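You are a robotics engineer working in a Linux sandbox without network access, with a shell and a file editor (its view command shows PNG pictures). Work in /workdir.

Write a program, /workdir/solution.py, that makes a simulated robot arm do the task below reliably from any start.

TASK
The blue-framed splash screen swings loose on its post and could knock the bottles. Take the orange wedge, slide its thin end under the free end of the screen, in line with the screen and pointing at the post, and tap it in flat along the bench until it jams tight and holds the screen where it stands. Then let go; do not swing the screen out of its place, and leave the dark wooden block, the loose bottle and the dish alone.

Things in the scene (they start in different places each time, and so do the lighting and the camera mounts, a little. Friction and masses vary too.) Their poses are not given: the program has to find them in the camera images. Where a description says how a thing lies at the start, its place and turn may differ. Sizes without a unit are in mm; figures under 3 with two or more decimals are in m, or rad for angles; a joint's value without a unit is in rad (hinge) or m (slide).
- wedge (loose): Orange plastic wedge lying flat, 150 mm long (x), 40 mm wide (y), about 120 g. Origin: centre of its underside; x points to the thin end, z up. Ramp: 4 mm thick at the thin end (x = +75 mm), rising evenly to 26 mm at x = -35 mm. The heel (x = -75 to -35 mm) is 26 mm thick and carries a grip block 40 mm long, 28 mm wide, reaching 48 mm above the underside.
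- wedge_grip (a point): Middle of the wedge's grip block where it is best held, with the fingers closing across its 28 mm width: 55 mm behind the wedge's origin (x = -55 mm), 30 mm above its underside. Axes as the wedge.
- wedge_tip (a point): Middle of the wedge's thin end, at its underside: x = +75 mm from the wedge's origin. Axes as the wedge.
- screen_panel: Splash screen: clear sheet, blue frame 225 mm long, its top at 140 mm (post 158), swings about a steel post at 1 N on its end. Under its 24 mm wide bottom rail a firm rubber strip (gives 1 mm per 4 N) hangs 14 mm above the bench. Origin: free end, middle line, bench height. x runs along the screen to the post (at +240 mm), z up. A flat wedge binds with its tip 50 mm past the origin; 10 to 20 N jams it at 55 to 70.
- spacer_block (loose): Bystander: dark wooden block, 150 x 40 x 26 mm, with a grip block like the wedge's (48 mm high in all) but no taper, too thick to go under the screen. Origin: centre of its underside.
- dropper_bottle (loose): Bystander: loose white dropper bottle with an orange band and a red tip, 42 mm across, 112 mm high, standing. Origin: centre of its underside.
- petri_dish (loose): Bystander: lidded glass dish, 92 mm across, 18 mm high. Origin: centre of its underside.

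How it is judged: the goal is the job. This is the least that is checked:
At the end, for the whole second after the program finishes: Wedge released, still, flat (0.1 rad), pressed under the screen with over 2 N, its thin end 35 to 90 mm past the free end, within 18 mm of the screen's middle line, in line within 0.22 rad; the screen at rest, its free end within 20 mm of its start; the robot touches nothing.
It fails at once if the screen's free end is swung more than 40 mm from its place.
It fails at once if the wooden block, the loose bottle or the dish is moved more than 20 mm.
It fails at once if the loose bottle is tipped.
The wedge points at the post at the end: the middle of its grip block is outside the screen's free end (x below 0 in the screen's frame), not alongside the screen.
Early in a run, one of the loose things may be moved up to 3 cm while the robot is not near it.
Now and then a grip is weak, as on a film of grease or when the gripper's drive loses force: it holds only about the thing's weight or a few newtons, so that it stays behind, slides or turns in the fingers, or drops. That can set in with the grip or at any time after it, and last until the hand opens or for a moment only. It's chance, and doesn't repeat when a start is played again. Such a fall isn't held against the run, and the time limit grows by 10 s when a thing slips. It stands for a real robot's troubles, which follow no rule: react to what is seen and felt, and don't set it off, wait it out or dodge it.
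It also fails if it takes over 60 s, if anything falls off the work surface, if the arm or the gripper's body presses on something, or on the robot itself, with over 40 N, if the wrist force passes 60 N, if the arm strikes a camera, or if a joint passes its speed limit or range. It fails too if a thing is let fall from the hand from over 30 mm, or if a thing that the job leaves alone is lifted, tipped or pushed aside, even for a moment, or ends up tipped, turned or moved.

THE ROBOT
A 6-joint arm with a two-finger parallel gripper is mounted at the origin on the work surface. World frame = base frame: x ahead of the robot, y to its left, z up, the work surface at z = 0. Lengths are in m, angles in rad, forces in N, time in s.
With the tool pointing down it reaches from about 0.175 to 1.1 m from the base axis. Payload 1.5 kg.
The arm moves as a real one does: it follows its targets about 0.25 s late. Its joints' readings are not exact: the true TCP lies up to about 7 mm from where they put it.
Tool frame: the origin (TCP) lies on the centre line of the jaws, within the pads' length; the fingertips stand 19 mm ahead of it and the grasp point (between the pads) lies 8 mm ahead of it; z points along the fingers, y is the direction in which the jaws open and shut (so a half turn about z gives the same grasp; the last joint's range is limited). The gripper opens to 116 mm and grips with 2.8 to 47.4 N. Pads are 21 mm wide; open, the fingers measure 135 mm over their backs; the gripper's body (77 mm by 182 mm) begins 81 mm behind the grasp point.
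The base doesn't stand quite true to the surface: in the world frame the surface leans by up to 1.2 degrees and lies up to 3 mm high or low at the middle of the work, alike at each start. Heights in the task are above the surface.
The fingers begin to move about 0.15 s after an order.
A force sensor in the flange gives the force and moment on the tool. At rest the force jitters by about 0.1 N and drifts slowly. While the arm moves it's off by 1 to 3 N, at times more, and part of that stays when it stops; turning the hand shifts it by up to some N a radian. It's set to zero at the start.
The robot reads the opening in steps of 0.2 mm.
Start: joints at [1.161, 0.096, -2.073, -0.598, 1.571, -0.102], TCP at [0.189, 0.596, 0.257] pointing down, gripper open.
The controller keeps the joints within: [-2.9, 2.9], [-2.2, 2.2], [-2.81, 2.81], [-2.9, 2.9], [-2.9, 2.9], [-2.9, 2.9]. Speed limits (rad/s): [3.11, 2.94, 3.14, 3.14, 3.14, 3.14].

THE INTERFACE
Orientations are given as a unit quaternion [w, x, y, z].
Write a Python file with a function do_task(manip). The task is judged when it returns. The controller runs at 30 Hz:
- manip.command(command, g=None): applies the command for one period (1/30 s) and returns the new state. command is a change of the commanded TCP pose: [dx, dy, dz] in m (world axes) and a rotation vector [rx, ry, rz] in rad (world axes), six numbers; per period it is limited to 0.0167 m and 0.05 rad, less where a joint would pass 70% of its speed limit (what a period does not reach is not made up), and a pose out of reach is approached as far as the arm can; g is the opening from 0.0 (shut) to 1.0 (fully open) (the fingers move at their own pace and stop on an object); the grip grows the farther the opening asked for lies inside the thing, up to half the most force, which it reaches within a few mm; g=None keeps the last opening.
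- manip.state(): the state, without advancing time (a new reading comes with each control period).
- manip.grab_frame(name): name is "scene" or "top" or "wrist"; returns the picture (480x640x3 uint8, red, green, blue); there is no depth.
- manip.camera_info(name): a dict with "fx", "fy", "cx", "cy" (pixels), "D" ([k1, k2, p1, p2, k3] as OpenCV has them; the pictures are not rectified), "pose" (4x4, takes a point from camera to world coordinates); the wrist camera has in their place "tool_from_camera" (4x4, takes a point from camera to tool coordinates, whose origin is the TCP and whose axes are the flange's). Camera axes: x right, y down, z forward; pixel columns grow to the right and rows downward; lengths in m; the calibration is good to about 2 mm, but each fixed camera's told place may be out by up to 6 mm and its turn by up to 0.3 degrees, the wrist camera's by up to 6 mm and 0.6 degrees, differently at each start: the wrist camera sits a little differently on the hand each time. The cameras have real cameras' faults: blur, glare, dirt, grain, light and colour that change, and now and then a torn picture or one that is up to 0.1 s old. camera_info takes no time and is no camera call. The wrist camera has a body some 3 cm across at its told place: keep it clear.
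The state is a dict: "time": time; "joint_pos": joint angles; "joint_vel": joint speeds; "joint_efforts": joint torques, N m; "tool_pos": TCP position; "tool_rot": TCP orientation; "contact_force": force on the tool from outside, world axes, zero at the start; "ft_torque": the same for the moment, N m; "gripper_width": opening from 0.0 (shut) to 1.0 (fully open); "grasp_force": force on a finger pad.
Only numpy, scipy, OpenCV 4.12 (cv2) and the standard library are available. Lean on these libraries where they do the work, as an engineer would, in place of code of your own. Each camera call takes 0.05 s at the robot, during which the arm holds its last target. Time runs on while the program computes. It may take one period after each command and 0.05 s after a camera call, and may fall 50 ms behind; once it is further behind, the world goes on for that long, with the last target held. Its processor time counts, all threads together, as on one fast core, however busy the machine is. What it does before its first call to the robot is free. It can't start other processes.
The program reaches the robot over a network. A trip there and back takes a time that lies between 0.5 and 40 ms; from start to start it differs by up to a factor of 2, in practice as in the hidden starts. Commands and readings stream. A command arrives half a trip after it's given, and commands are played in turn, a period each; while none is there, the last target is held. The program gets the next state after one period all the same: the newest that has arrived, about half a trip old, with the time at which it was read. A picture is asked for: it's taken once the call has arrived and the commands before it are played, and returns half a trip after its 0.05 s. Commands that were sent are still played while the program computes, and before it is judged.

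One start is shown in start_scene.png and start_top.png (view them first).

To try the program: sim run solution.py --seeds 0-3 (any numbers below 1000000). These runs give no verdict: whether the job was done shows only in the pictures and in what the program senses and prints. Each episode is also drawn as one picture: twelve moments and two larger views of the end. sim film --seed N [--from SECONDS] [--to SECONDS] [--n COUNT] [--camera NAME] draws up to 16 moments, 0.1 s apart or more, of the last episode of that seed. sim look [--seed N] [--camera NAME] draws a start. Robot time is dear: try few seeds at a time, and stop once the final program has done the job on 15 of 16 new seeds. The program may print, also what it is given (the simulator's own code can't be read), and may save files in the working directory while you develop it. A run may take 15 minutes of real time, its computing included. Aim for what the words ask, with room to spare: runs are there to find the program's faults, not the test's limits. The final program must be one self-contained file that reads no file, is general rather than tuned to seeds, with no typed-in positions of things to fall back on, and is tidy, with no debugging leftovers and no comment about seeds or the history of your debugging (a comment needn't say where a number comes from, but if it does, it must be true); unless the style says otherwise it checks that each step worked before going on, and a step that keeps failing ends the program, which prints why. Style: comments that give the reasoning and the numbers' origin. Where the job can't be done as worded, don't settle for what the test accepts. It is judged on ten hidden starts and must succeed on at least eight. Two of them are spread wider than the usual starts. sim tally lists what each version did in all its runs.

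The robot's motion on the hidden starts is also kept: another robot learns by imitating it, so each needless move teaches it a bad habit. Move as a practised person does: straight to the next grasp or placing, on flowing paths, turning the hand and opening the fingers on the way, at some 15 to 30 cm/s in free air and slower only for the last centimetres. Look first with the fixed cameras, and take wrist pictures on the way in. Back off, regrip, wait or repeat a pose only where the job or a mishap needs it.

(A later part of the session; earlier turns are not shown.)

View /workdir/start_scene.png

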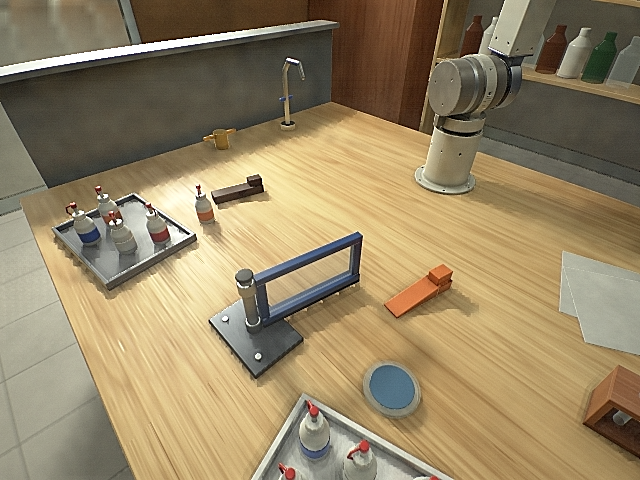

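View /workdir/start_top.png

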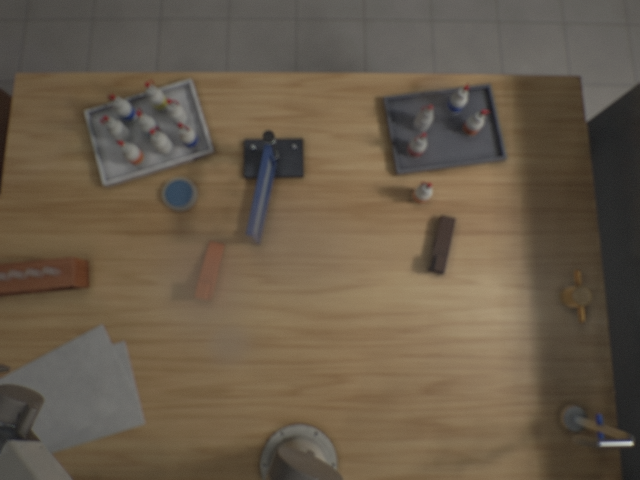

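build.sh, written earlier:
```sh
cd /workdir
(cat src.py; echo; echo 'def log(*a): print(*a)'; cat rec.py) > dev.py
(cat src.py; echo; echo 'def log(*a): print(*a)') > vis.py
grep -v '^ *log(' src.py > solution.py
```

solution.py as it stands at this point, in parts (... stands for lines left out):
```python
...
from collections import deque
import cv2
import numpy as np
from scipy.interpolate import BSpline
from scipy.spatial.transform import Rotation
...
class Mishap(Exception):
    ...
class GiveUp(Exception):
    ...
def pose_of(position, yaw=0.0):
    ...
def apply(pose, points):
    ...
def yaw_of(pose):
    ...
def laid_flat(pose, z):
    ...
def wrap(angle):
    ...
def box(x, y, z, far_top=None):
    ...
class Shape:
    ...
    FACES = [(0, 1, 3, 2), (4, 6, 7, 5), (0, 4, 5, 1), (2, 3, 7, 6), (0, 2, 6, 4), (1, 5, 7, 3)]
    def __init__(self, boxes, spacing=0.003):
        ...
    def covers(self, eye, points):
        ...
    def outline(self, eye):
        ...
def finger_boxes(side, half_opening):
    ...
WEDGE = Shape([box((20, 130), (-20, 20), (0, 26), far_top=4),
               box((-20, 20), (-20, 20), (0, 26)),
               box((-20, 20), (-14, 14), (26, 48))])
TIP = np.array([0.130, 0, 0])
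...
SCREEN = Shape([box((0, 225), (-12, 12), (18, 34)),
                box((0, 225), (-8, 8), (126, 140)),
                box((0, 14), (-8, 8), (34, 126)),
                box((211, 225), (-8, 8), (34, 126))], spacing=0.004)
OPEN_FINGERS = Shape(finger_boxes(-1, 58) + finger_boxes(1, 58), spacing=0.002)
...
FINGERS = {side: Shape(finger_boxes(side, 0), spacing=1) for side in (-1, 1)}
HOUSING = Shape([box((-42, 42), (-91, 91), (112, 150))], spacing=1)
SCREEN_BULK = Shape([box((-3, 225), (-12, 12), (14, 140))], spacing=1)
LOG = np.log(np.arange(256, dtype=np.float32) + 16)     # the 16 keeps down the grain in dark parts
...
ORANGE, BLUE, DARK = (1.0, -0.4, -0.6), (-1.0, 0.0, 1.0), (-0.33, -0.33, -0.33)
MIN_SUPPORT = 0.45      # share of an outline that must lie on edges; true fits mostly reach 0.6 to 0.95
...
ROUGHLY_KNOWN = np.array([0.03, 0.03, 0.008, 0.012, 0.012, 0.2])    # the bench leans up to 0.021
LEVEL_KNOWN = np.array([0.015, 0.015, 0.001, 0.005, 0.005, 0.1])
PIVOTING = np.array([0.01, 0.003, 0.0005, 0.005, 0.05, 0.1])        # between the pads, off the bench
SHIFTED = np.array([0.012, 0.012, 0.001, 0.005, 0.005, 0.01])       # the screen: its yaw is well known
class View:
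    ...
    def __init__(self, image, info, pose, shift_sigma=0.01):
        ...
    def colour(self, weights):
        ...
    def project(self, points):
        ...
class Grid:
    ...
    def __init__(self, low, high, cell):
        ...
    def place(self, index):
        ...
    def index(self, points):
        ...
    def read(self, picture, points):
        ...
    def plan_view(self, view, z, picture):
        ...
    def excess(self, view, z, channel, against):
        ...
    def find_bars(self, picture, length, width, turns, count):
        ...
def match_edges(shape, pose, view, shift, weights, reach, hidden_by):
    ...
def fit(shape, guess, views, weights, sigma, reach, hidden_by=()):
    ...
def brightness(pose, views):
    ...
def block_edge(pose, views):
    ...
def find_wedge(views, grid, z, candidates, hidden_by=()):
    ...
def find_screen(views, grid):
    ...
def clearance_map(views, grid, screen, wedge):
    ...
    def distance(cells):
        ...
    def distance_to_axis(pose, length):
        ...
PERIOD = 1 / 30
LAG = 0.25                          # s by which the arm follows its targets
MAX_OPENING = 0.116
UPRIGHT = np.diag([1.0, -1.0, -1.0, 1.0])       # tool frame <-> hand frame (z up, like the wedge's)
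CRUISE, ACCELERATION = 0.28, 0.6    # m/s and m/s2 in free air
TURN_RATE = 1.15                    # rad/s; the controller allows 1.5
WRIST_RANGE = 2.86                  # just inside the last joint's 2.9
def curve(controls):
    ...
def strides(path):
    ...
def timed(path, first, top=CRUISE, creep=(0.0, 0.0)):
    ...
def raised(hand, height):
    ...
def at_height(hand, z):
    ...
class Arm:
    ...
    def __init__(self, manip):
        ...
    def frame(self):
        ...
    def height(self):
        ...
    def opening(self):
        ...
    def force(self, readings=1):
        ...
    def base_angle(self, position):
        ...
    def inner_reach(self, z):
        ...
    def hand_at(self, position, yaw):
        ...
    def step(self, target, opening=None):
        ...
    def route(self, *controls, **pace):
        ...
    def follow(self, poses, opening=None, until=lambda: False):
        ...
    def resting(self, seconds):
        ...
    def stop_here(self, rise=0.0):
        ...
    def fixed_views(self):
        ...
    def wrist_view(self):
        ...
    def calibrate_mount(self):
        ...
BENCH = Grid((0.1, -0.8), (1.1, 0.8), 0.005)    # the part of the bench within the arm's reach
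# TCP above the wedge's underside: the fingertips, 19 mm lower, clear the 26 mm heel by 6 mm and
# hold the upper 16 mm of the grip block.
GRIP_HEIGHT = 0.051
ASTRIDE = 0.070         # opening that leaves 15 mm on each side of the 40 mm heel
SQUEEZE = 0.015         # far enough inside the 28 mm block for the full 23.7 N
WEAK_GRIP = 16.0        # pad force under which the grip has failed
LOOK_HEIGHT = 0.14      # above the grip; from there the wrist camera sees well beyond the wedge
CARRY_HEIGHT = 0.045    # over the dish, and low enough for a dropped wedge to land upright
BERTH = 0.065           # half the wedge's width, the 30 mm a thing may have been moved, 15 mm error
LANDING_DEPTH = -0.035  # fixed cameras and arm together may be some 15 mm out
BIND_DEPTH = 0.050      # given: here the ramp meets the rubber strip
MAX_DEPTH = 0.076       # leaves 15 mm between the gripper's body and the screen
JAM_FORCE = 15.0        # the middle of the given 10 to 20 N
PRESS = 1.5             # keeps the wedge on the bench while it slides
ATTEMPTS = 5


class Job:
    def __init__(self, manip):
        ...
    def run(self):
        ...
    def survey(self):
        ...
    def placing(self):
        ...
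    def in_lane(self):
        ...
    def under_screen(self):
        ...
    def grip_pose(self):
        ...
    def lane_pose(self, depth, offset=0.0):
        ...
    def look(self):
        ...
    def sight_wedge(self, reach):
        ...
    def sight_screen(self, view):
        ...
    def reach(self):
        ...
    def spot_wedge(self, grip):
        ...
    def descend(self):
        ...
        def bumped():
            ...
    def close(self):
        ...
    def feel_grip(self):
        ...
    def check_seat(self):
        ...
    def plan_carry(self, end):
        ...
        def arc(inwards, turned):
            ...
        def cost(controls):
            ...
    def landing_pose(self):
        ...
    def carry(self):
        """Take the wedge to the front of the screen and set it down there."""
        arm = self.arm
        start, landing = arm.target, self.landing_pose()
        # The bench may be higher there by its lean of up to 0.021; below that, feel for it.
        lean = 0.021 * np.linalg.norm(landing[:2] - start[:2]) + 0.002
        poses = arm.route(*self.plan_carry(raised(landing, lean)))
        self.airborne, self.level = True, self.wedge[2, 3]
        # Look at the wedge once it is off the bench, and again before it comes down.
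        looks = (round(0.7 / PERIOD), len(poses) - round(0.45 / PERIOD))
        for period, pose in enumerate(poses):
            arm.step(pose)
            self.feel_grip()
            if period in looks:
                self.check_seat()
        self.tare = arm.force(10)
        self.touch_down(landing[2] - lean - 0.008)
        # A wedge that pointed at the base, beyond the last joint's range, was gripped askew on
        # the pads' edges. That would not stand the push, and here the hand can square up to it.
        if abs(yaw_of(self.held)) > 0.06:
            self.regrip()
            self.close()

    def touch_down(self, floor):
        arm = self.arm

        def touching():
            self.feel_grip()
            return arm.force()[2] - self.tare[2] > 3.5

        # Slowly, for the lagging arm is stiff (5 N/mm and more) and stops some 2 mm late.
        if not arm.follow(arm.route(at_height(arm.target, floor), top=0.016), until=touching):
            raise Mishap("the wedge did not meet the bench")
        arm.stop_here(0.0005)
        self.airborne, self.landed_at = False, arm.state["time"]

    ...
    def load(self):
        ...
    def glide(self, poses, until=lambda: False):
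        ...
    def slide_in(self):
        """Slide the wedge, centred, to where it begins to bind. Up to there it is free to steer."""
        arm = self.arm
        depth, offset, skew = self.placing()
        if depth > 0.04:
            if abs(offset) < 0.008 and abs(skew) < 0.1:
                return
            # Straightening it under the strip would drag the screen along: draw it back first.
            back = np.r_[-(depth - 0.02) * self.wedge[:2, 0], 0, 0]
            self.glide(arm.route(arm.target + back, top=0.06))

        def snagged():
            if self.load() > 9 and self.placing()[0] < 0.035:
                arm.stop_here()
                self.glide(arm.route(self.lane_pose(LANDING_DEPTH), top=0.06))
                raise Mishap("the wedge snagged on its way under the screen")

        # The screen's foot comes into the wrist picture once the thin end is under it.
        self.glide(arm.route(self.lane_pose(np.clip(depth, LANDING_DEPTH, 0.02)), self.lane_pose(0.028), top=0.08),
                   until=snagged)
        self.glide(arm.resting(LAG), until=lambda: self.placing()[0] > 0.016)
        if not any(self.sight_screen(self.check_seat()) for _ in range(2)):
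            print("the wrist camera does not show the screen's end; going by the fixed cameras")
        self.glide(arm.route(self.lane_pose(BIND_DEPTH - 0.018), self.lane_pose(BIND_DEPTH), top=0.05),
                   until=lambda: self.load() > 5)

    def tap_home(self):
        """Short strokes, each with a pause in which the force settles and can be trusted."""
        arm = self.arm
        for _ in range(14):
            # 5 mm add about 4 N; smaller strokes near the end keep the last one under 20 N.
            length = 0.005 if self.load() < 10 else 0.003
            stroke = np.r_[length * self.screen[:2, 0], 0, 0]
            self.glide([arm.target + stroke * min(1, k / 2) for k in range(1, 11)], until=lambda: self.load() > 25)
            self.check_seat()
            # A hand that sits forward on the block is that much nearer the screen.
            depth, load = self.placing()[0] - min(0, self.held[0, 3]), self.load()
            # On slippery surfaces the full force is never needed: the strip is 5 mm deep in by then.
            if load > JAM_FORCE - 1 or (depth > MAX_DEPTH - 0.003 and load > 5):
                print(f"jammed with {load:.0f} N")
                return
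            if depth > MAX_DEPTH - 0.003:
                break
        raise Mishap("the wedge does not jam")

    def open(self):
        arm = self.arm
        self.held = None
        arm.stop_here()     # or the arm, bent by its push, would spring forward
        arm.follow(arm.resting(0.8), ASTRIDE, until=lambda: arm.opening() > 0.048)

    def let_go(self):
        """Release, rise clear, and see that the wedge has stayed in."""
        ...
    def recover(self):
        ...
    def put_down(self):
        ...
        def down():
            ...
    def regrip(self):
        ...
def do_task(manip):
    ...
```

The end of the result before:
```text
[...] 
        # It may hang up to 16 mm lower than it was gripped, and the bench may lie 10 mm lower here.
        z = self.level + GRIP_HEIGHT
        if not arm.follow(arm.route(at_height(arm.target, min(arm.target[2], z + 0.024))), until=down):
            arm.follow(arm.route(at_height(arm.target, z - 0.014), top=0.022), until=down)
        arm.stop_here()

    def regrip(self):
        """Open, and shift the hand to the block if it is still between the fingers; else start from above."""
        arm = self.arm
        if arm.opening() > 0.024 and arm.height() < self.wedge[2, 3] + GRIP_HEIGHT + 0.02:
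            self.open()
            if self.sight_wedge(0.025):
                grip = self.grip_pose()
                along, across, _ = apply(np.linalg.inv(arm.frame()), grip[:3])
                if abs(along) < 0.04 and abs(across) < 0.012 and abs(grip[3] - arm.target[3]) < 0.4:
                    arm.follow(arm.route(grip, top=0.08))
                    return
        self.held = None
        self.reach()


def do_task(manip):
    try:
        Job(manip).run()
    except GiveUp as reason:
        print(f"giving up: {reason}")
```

```bash
cd /workdir; python3 - <<'E'
s=open('src.py').read()
def R(a,b):
    global s
    assert s.count(a)==1,(s.count(a),a); s=s.replace(a,b)
a=s.index("            self.check_seat()\n            # A hand"); b=s.index("    def open(self)")
s=s[:a]+'''            load = self.load()
            log(arm.state['time'], 'tap', np.round(self.placing(), 4), round(load, 1), arm.force(3) - self.tare, arm.target[2])
            if load < JAM_FORCE:
                self.check_seat()       # it may be the fingers that slide, and not the wedge
            # A hand that sits forward on the block is that much nearer the screen.
            deepest = self.placing()[0] - min(0, self.held[0, 3]) > MAX_DEPTH
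            # With little friction the force stays lower, though the strip is squeezed by over 4 mm.
            if load >= (5 if deepest else JAM_FORCE):
                print(f"jammed with {load:.0f} N")
                return
            if deepest:
                break
        raise Mishap("the wedge does not jam")

'''+s[b:]
R("MAX_DEPTH = 0.076       # leaves 15 mm between the gripper's body and the screen","MAX_DEPTH = 0.073       # one more stroke still leaves over 10 mm between gripper body and screen")
R("JAM_FORCE = 15.0        # the middle of the given 10 to 20 N","JAM_FORCE = 14.0        # the stroke that passes it ends near the middle of the given 10 to 20 N")
R("That would not stand the push","That may not stand the push")
R("# over the dish, and low enough for a dropped wedge to land upright","# over the dish, yet so low that a dropped wedge should land upright")
R("# 5 mm add about 4 N; smaller strokes near the end keep the last one under 20 N.","# 5 mm add about 4 N; shorter strokes near the end overshoot less.")
R("    def touch_down(self, floor):\n","    def touch_down(self, floor):\n        \"\"\"Lower the wedge until the bench is felt; the TCP goes no lower than floor.\"\"\"\n")
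R("    def open(self):\n","    def open(self):\n        \"\"\"Open until the fingers are clear of the heel.\"\"\"\n")
open('src.py','w').write(s)
E
sh build.sh; sim run solution.py --seeds 100-107
```

```text
seed 100: ran (16.89 s, 0.16 s of it while the program computed)
  peaks (forces smoothed over 0.04 s; joint_speed as a share of its limit): {'wrist_N': 29.2, 'joint_speed': 0.39}
  printed:
    7.5 s: the wedge has moved in the fingers; gripping anew
    jammed with 15 N
    done: the wedge is 68 mm in, 3.4 mm off the middle line, skew 0.01 rad; the screen's end has moved 4 mm since it was last seen
seed 101: ran (13.84 s, 0.17 s of it while the program computed)
  peaks (forces smoothed over 0.04 s; joint_speed as a share of its limit): {'wrist_N': 20.59, 'joint_speed': 0.23}
  printed:
    jammed with 14 N
    done: the wedge is 64 mm in, 1.2 mm off the middle line, skew -0.00 rad; the screen's end has moved 1 mm since it was last seen
seed 102: ran (14.05 s, 0.16 s of it while the program computed)
  peaks (forces smoothed over 0.04 s; joint_speed as a share of its limit): {'wrist_N': 30.04, 'joint_speed': 0.27}
  printed:
    jammed with 15 N
    done: the wedge is 61 mm in, 2.4 mm off the middle line, skew 0.00 rad; the screen's end has moved 2 mm since it was last seen
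seed 103: ran (15.69 s, 0.16 s of it while the program computed)
  peaks (forces smoothed over 0.04 s; joint_speed as a share of its limit): {'wrist_N': 21.46, 'joint_speed': 0.39}
  printed:
    jammed with 15 N
    done: the wedge is 66 mm in, 2.3 mm off the middle line, skew 0.00 rad; the screen's end has moved 2 mm since it was last seen
seed 104: ran (12.62 s, 0.15 s of it while the program computed)
  peaks (forces smoothed over 0.04 s; joint_speed as a share of its limit): {'wrist_N': 19.94, 'joint_speed': 0.32}
  printed:
    jammed with 15 N
    done: the wedge is 64 mm in, 3.1 mm off the middle line, skew 0.02 rad; the screen's end has moved 1 mm since it was last seen
seed 105: ran (15.57 s, 0.14 s of it while the program computed)
  peaks (forces smoothed over 0.04 s; joint_speed as a share of its limit): {'wrist_N': 32.87, 'joint_speed': 0.19}
  printed:
    4.6 s: the grip has weakened; gripping anew
    jammed with 14 N
    done: the wedge is 64 mm in, 2.1 mm off the middle line, skew 0.00 rad; the screen's end has moved 1 mm since it was last seen
seed 106: ran (18.48 s, 0.29 s of it while the program computed)
  peaks (forces smoothed over 0.04 s; joint_speed as a share of its limit): {'wrist_N': 18.28, 'joint_speed': 0.43}
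  printed:
    jammed with 16 N
    done: the wedge is 64 mm in, 2.1 mm off the middle line, skew 0.00 rad; the screen's end has moved 2 mm since it was last seen
seed 107: ran (16.22 s, 0.15 s of it while the program computed)
  peaks (forces smoothed over 0.04 s; joint_speed as a share of its limit): {'wrist_N': 21.27, 'joint_speed': 0.51}
  printed:
    jammed with 15 N
    done: the wedge is 66 mm in, 3.1 mm off the middle line, skew -0.00 rad; the screen's end has moved 4 mm since it was last seen
seed 100 drawn, picture: /workdir/pics/film_32_100.png
seed 101 drawn, picture: /workdir/pics/film_32_101.png
seed 102 drawn, picture: /workdir/pics/film_32_102.png
seed 103 drawn, picture: /workdir/pics/film_32_103.png
seed 104 drawn, picture: /workdir/pics/film_32_104.png
seed 105 drawn, picture: /workdir/pics/film_32_105.png
seed 106 drawn, picture: /workdir/pics/film_32_106.png
seed 107 drawn, picture: /workdir/pics/film_32_107.png
8 run
```

```bash
cd /workdir; python3 - <<'E'
import cv2,numpy as np
I=[cv2.imread(f'pics/film_32_{s}.png') for s in range(100,108)]
def tile(im): return np.hstack([im[0:225,0:300].repeat(2,0).repeat(2,1),im[450:675,900:1200].repeat(2,0).repeat(2,1),im[675:1125,150:450]])
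T=[cv2.resize(tile(im),None,fx=.66,fy=.66,interpolation=cv2.INTER_AREA) for im in I]
cv2.imwrite('m1.png',np.vstack([np.hstack(T[k:k+2]) for k in range(0,8,2)]))
E
sim film --seed 100 --from 5 --to 12.5 --n 16 --camera wrist; sim film --seed 105 --from 3.8 --to 8.3 --n 16
```

View /workdir/m1.png

```text
picture: /workdir/pics/part_0_100.png
picture: /workdir/pics/part_1_105.png
```

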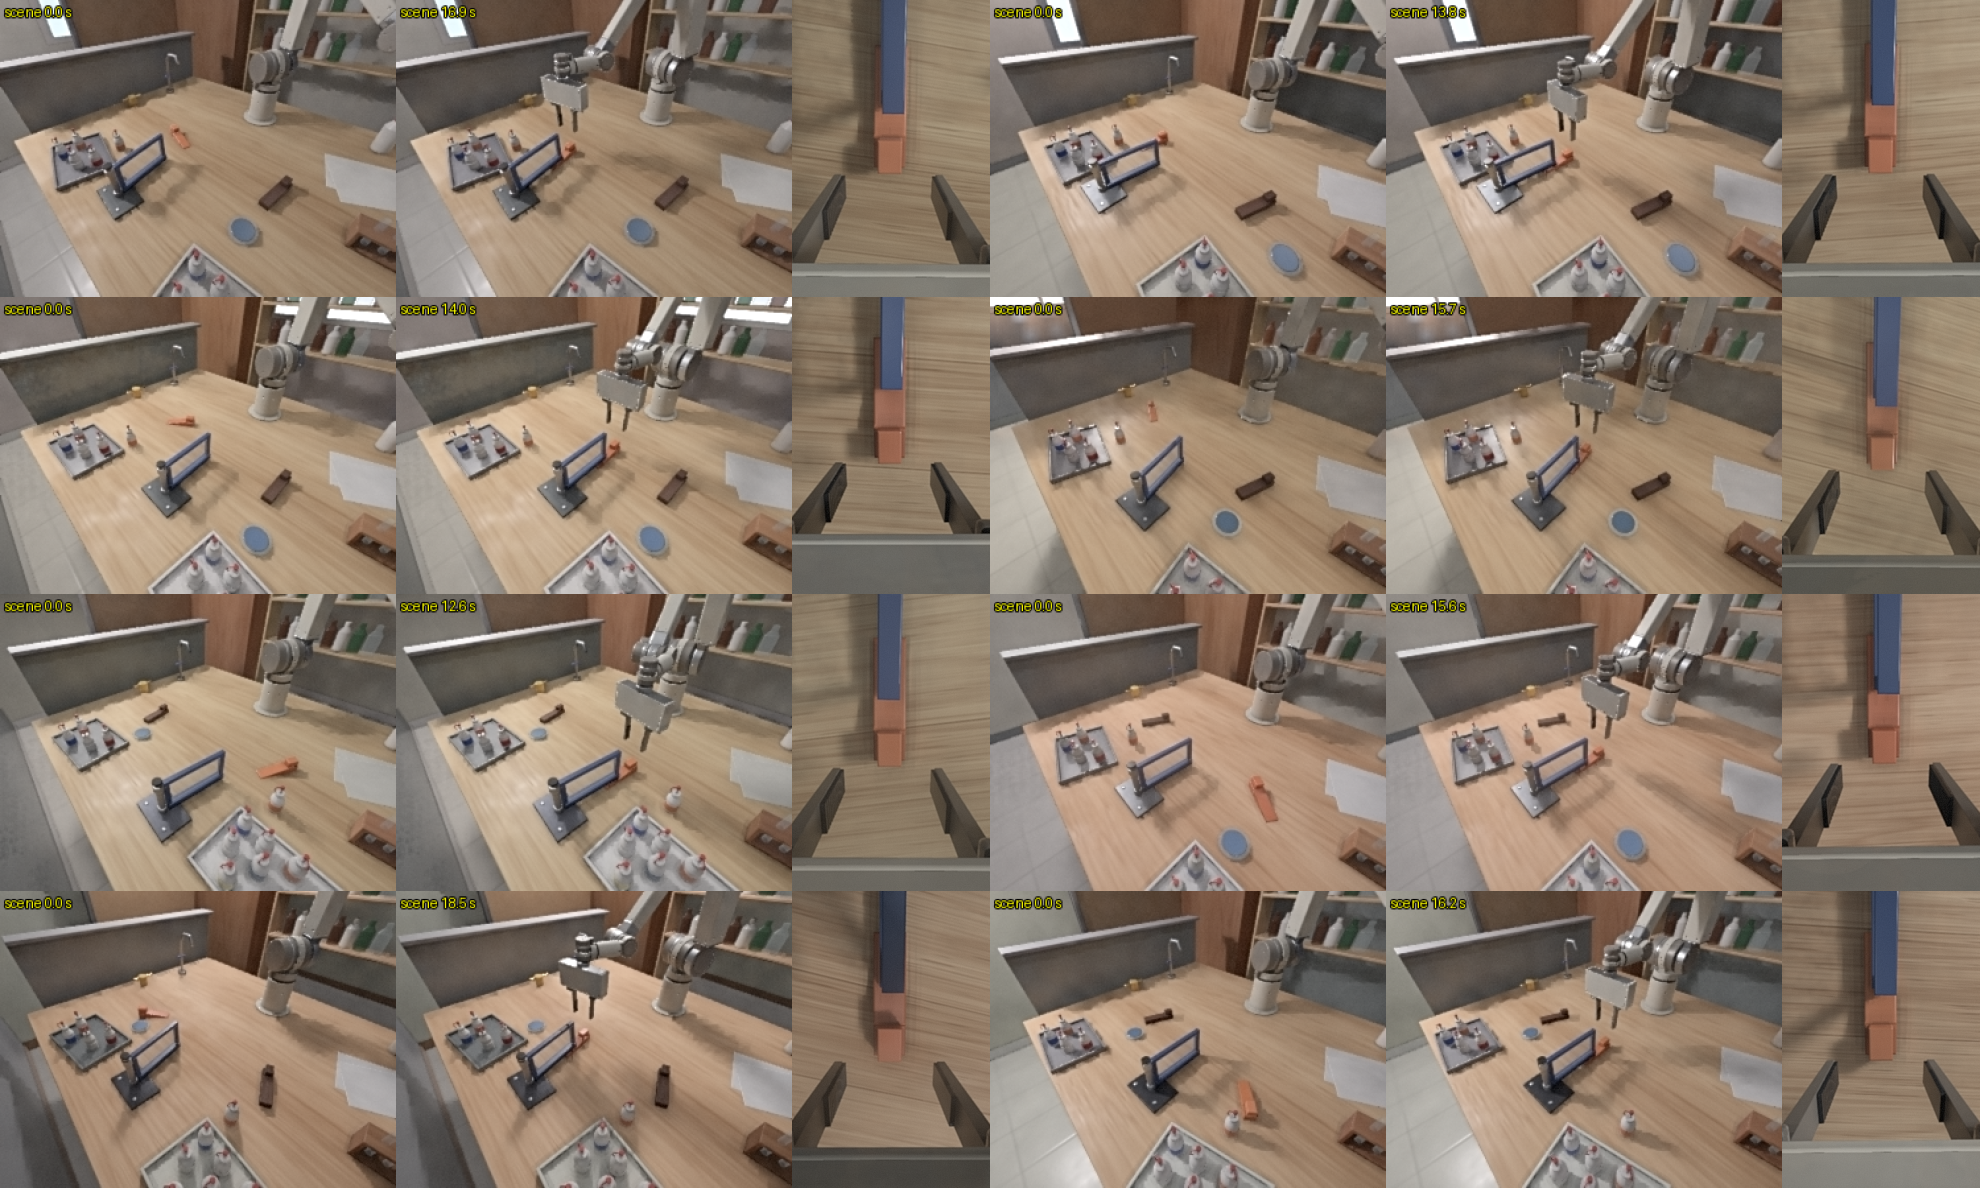

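View /workdir/pics/part_0_100.png

View /workdir/pics/part_1_105.png

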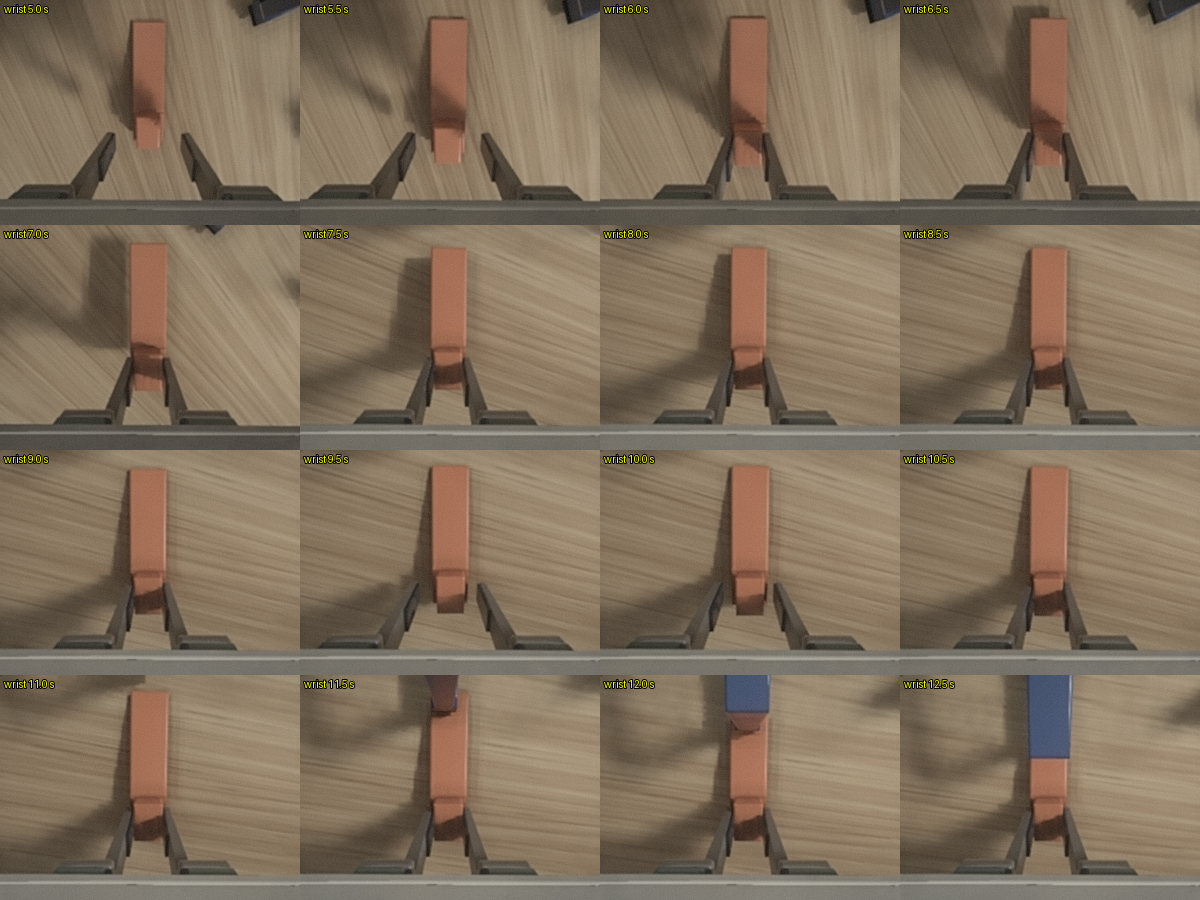

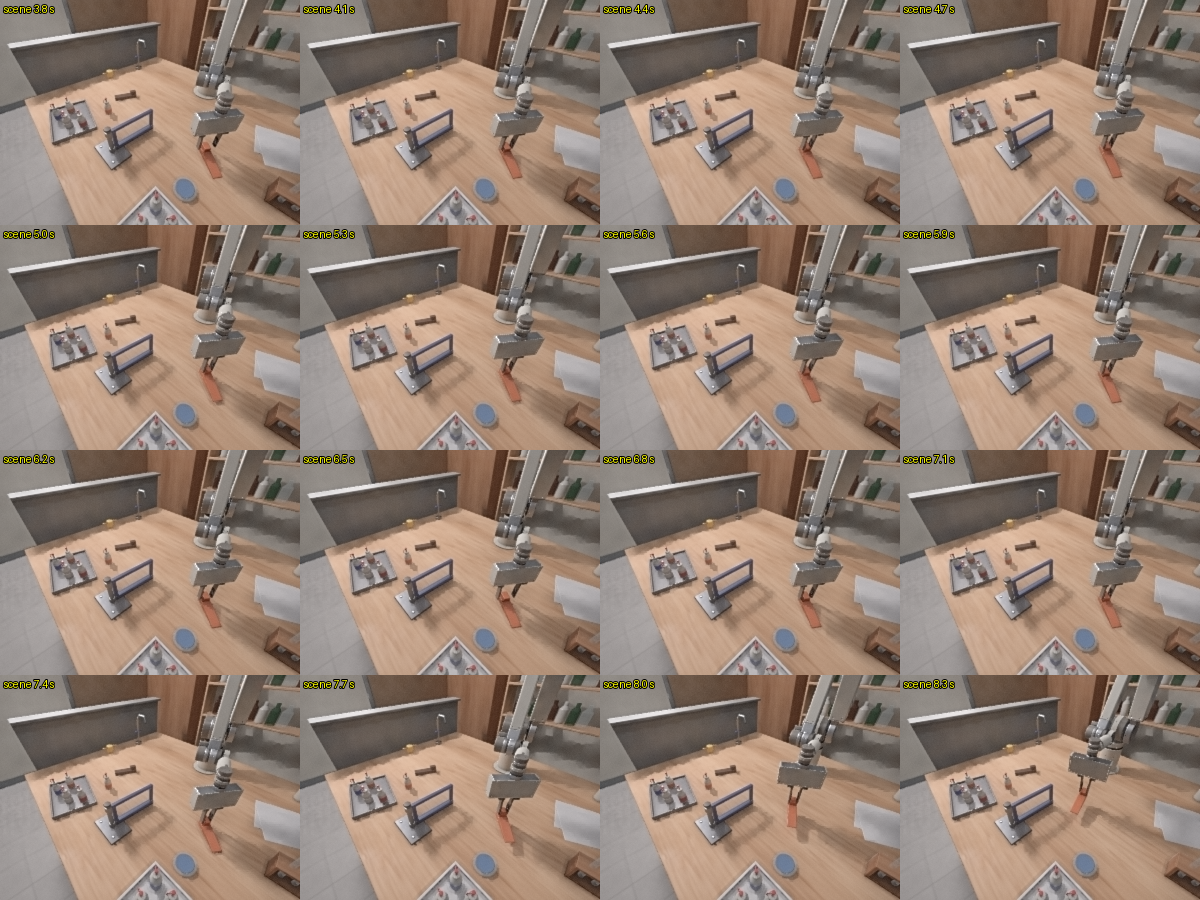

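```bash
cd /workdir; sim run solution.py --seeds 108-115 | tee out.txt; python3 - <<'E'
import cv2,numpy as np,glob
I=[cv2.imread(glob.glob(f'pics/film_*_{s}.png')[0]) for s in range(108,116)]
def tile(im): return np.hstack([im[0:225,0:300].repeat(2,0).repeat(2,1),im[450:675,900:1200].repeat(2,0).repeat(2,1),im[675:1125,150:450]])
T=[cv2.resize(tile(im),None,fx=.66,fy=.66,interpolation=cv2.INTER_AREA) for im in I]
cv2.imwrite('m1.png',np.vstack([np.hstack(T[k:k+2]) for k in range(0,8,2)]))
E
```

View /workdir/m1.png

```text
seed 108: ran (14.58 s, 0.17 s of it while the program computed)
  peaks (forces smoothed over 0.04 s; joint_speed as a share of its limit): {'wrist_N': 18.02, 'joint_speed': 0.54}
  printed:
    jammed with 15 N
    done: the wedge is 66 mm in, 2.4 mm off the middle line, skew 0.00 rad; the screen's end has moved 1 mm since it was last seen
seed 109: ran (14.66 s, 0.18 s of it while the program computed)
  peaks (forces smoothed over 0.04 s; joint_speed as a share of its limit): {'wrist_N': 27.85, 'joint_speed': 0.25}
  printed:
    jammed with 15 N
    done: the wedge is 68 mm in, 2.7 mm off the middle line, skew 0.01 rad; the screen's end has moved 2 mm since it was last seen
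seed 110: ran (18.22 s, 0.18 s of it while the program computed)
  peaks (forces smoothed over 0.04 s; joint_speed as a share of its limit): {'wrist_N': 19.77, 'joint_speed': 0.33}
  printed:
    4.8 s: the grip has weakened; gripping anew
    jammed with 16 N
    done: the wedge is 68 mm in, 2.1 mm off the middle line, skew 0.00 rad; the screen's end has moved 2 mm since it was last seen
seed 111: ran (14.89 s, 0.13 s of it while the program computed)
  peaks (forces smoothed over 0.04 s; joint_speed as a share of its limit): {'wrist_N': 15.0, 'joint_speed': 0.33}
  printed:
    jammed with 15 N
    done: the wedge is 69 mm in, 1.8 mm off the middle line, skew -0.00 rad; the screen's end has moved 1 mm since it was last seen
seed 112: ran (13.87 s, 0.31 s of it while the program computed)
  peaks (forces smoothed over 0.04 s; joint_speed as a share of its limit): {'wrist_N': 22.39, 'joint_speed': 0.4}
  printed:
    jammed with 16 N
    done: the wedge is 67 mm in, 1.5 mm off the middle line, skew 0.01 rad; the screen's end has moved 1 mm since it was last seen
seed 113: ran (17.75 s, 0.13 s of it while the program computed)
  peaks (forces smoothed over 0.04 s; joint_speed as a share of its limit): {'wrist_N': 14.87, 'joint_speed': 0.32}
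  printed:
    jammed with 14 N
    done: the wedge is 67 mm in, 1.0 mm off the middle line, skew -0.01 rad; the screen's end has moved 1 mm since it was last seen
seed 114: ran (15.31 s, 0.14 s of it while the program computed)
  peaks (forces smoothed over 0.04 s; joint_speed as a share of its limit): {'wrist_N': 17.98, 'joint_speed': 0.34}
  printed:
    jammed with 16 N
    done: the wedge is 70 mm in, 1.2 mm off the middle line, skew -0.01 rad; the screen's end has moved 2 mm since it was last seen
seed 115: ran (13.92 s, 0.11 s of it while the program computed)
  peaks (forces smoothed over 0.04 s; joint_speed as a share of its limit): {'wrist_N': 15.33, 'joint_speed': 0.36}
  printed:
    jammed with 15 N
    done: the wedge is 65 mm in, 1.6 mm off the middle line, skew 0.00 rad; the screen's end has moved 1 mm since it was last seen
seed 108 drawn, picture: /workdir/pics/film_40_108.png
seed 109 drawn, picture: /workdir/pics/film_40_109.png
seed 110 drawn, picture: /workdir/pics/film_40_110.png
seed 111 drawn, picture: /workdir/pics/film_40_111.png
seed 112 drawn, picture: /workdir/pics/film_40_112.png
seed 113 drawn, picture: /workdir/pics/film_40_113.png
seed 114 drawn, picture: /workdir/pics/film_40_114.png
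seed 115 drawn, picture: /workdir/pics/film_40_115.png
8 run
```

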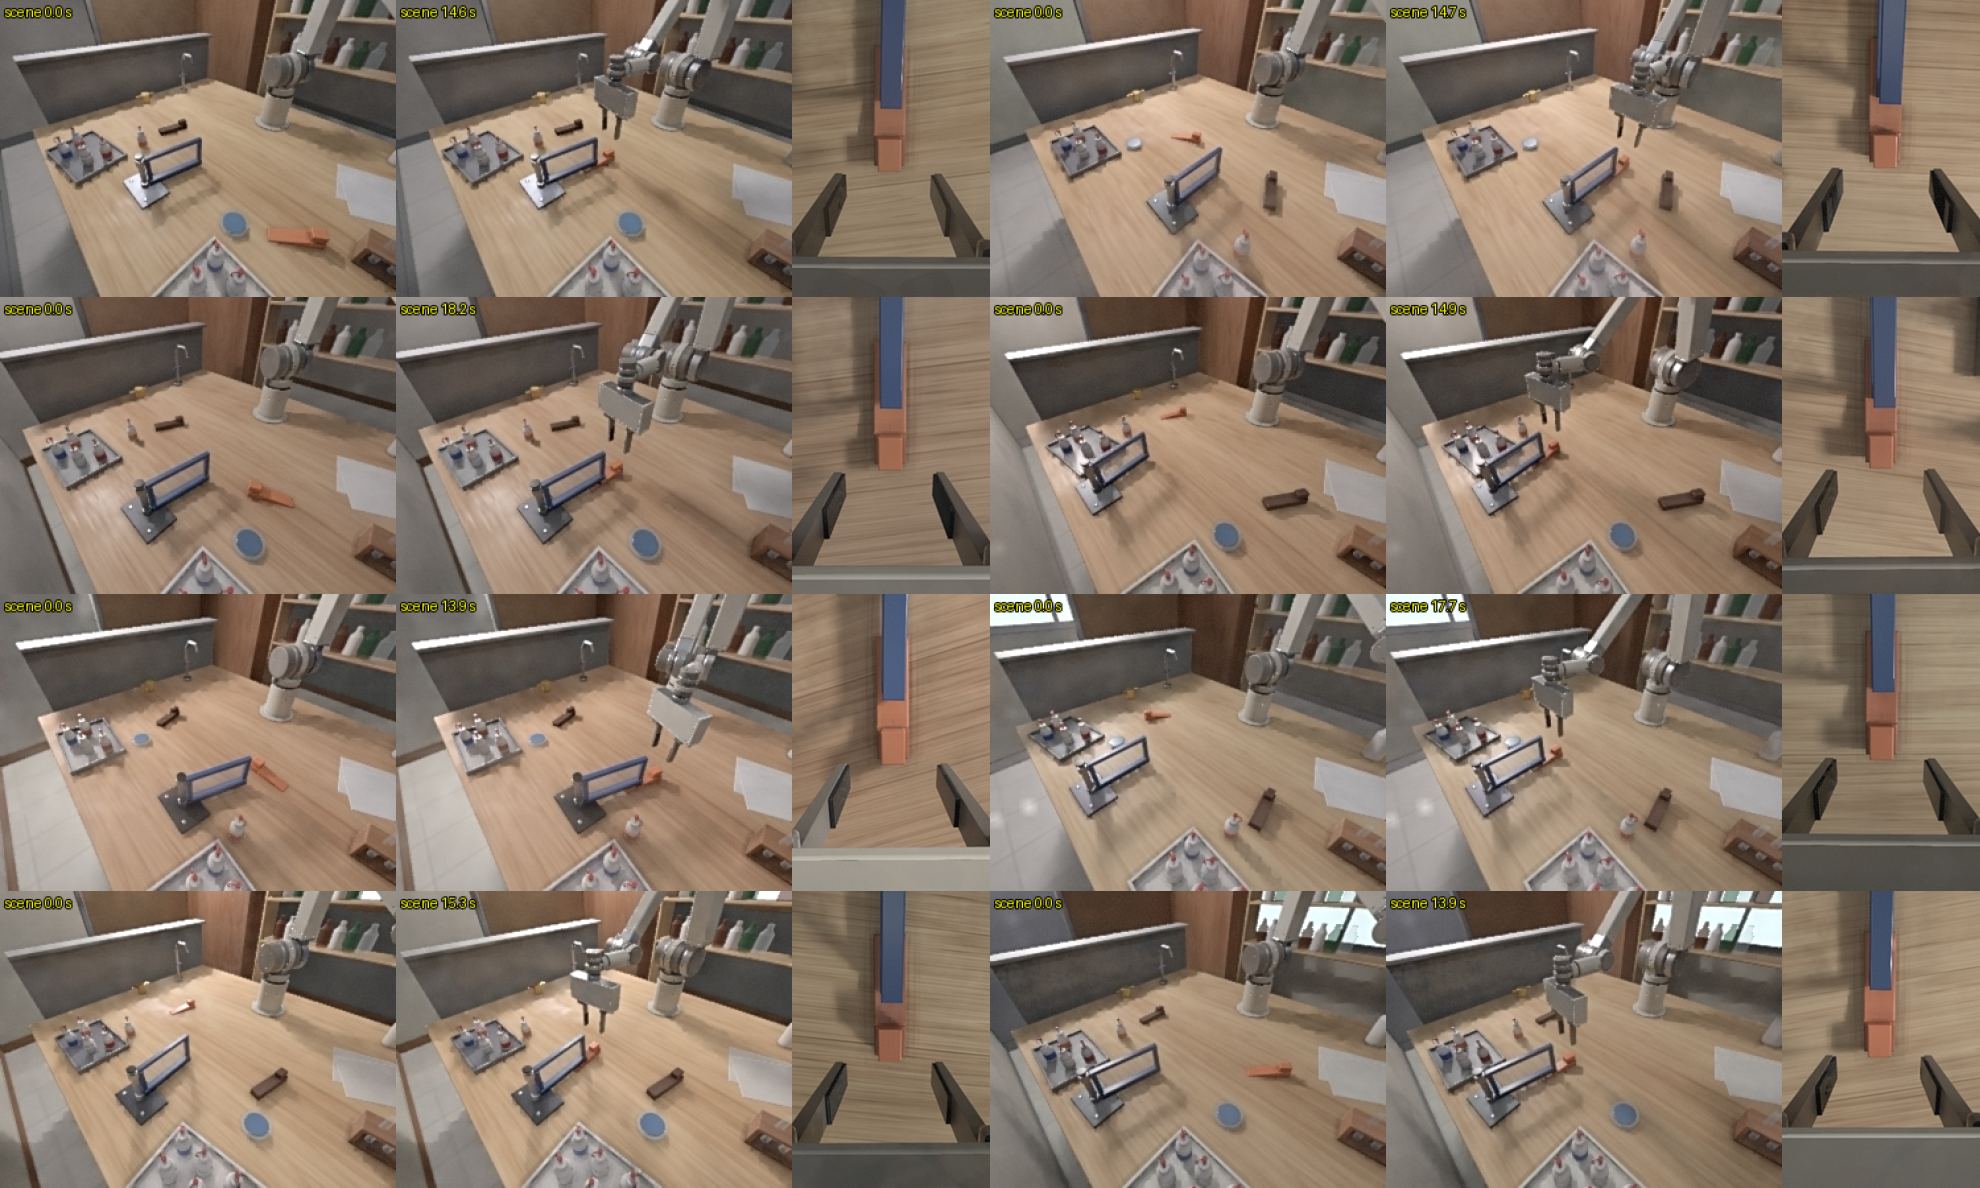

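```bash
cd /workdir; grep -nE '\blog\(|seed|DEBUG|pickle|open\(' solution.py; python3 -c "import solution; print('imports ok')"; wc -l solution.py; sim tally | tail -20
```

```text
133:LOG = np.log(np.arange(256, dtype=np.float32) + 16)     # the 16 keeps down the grain in dark parts
819:        self.open()
930:    def open(self):
940:        self.open()
988:            self.open()
imports ok
1003 solution.py
version 1, cap.py: 12 runs, on seeds 0-11; peak wrist force 0 N, highest fall 0 mm, largest shift of a thing to be left alone 0 mm
version 2, dev.py: 1 runs, on seeds 7; peak wrist force 4 N, highest fall 0 mm, largest shift of a thing to be left alone 0 mm
version 3, dev.py: 1 runs, on seeds 4; peak wrist force 25 N, highest fall 0 mm, largest shift of a thing to be left alone 0 mm
version 4, dev.py: 2 runs, on seeds 0,7; peak wrist force 43 N, highest fall 0 mm, largest shift of a thing to be left alone 0 mm
version 5, dev.py: 4 runs, on seeds 0,5,8-9; peak wrist force 23 N, highest fall 0 mm, largest shift of a thing to be left alone 0 mm
version 6, devinj.py: 4 runs, on seeds 1,4,8,10; peak wrist force 26 N, highest fall 30 mm, largest shift of a thing to be left alone 0 mm
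version 7, solution.py as it stands: 16 runs, on seeds 100-115; peak wrist force 33 N, highest fall 0 mm, largest shift of a thing to be left alone 0 mm
```

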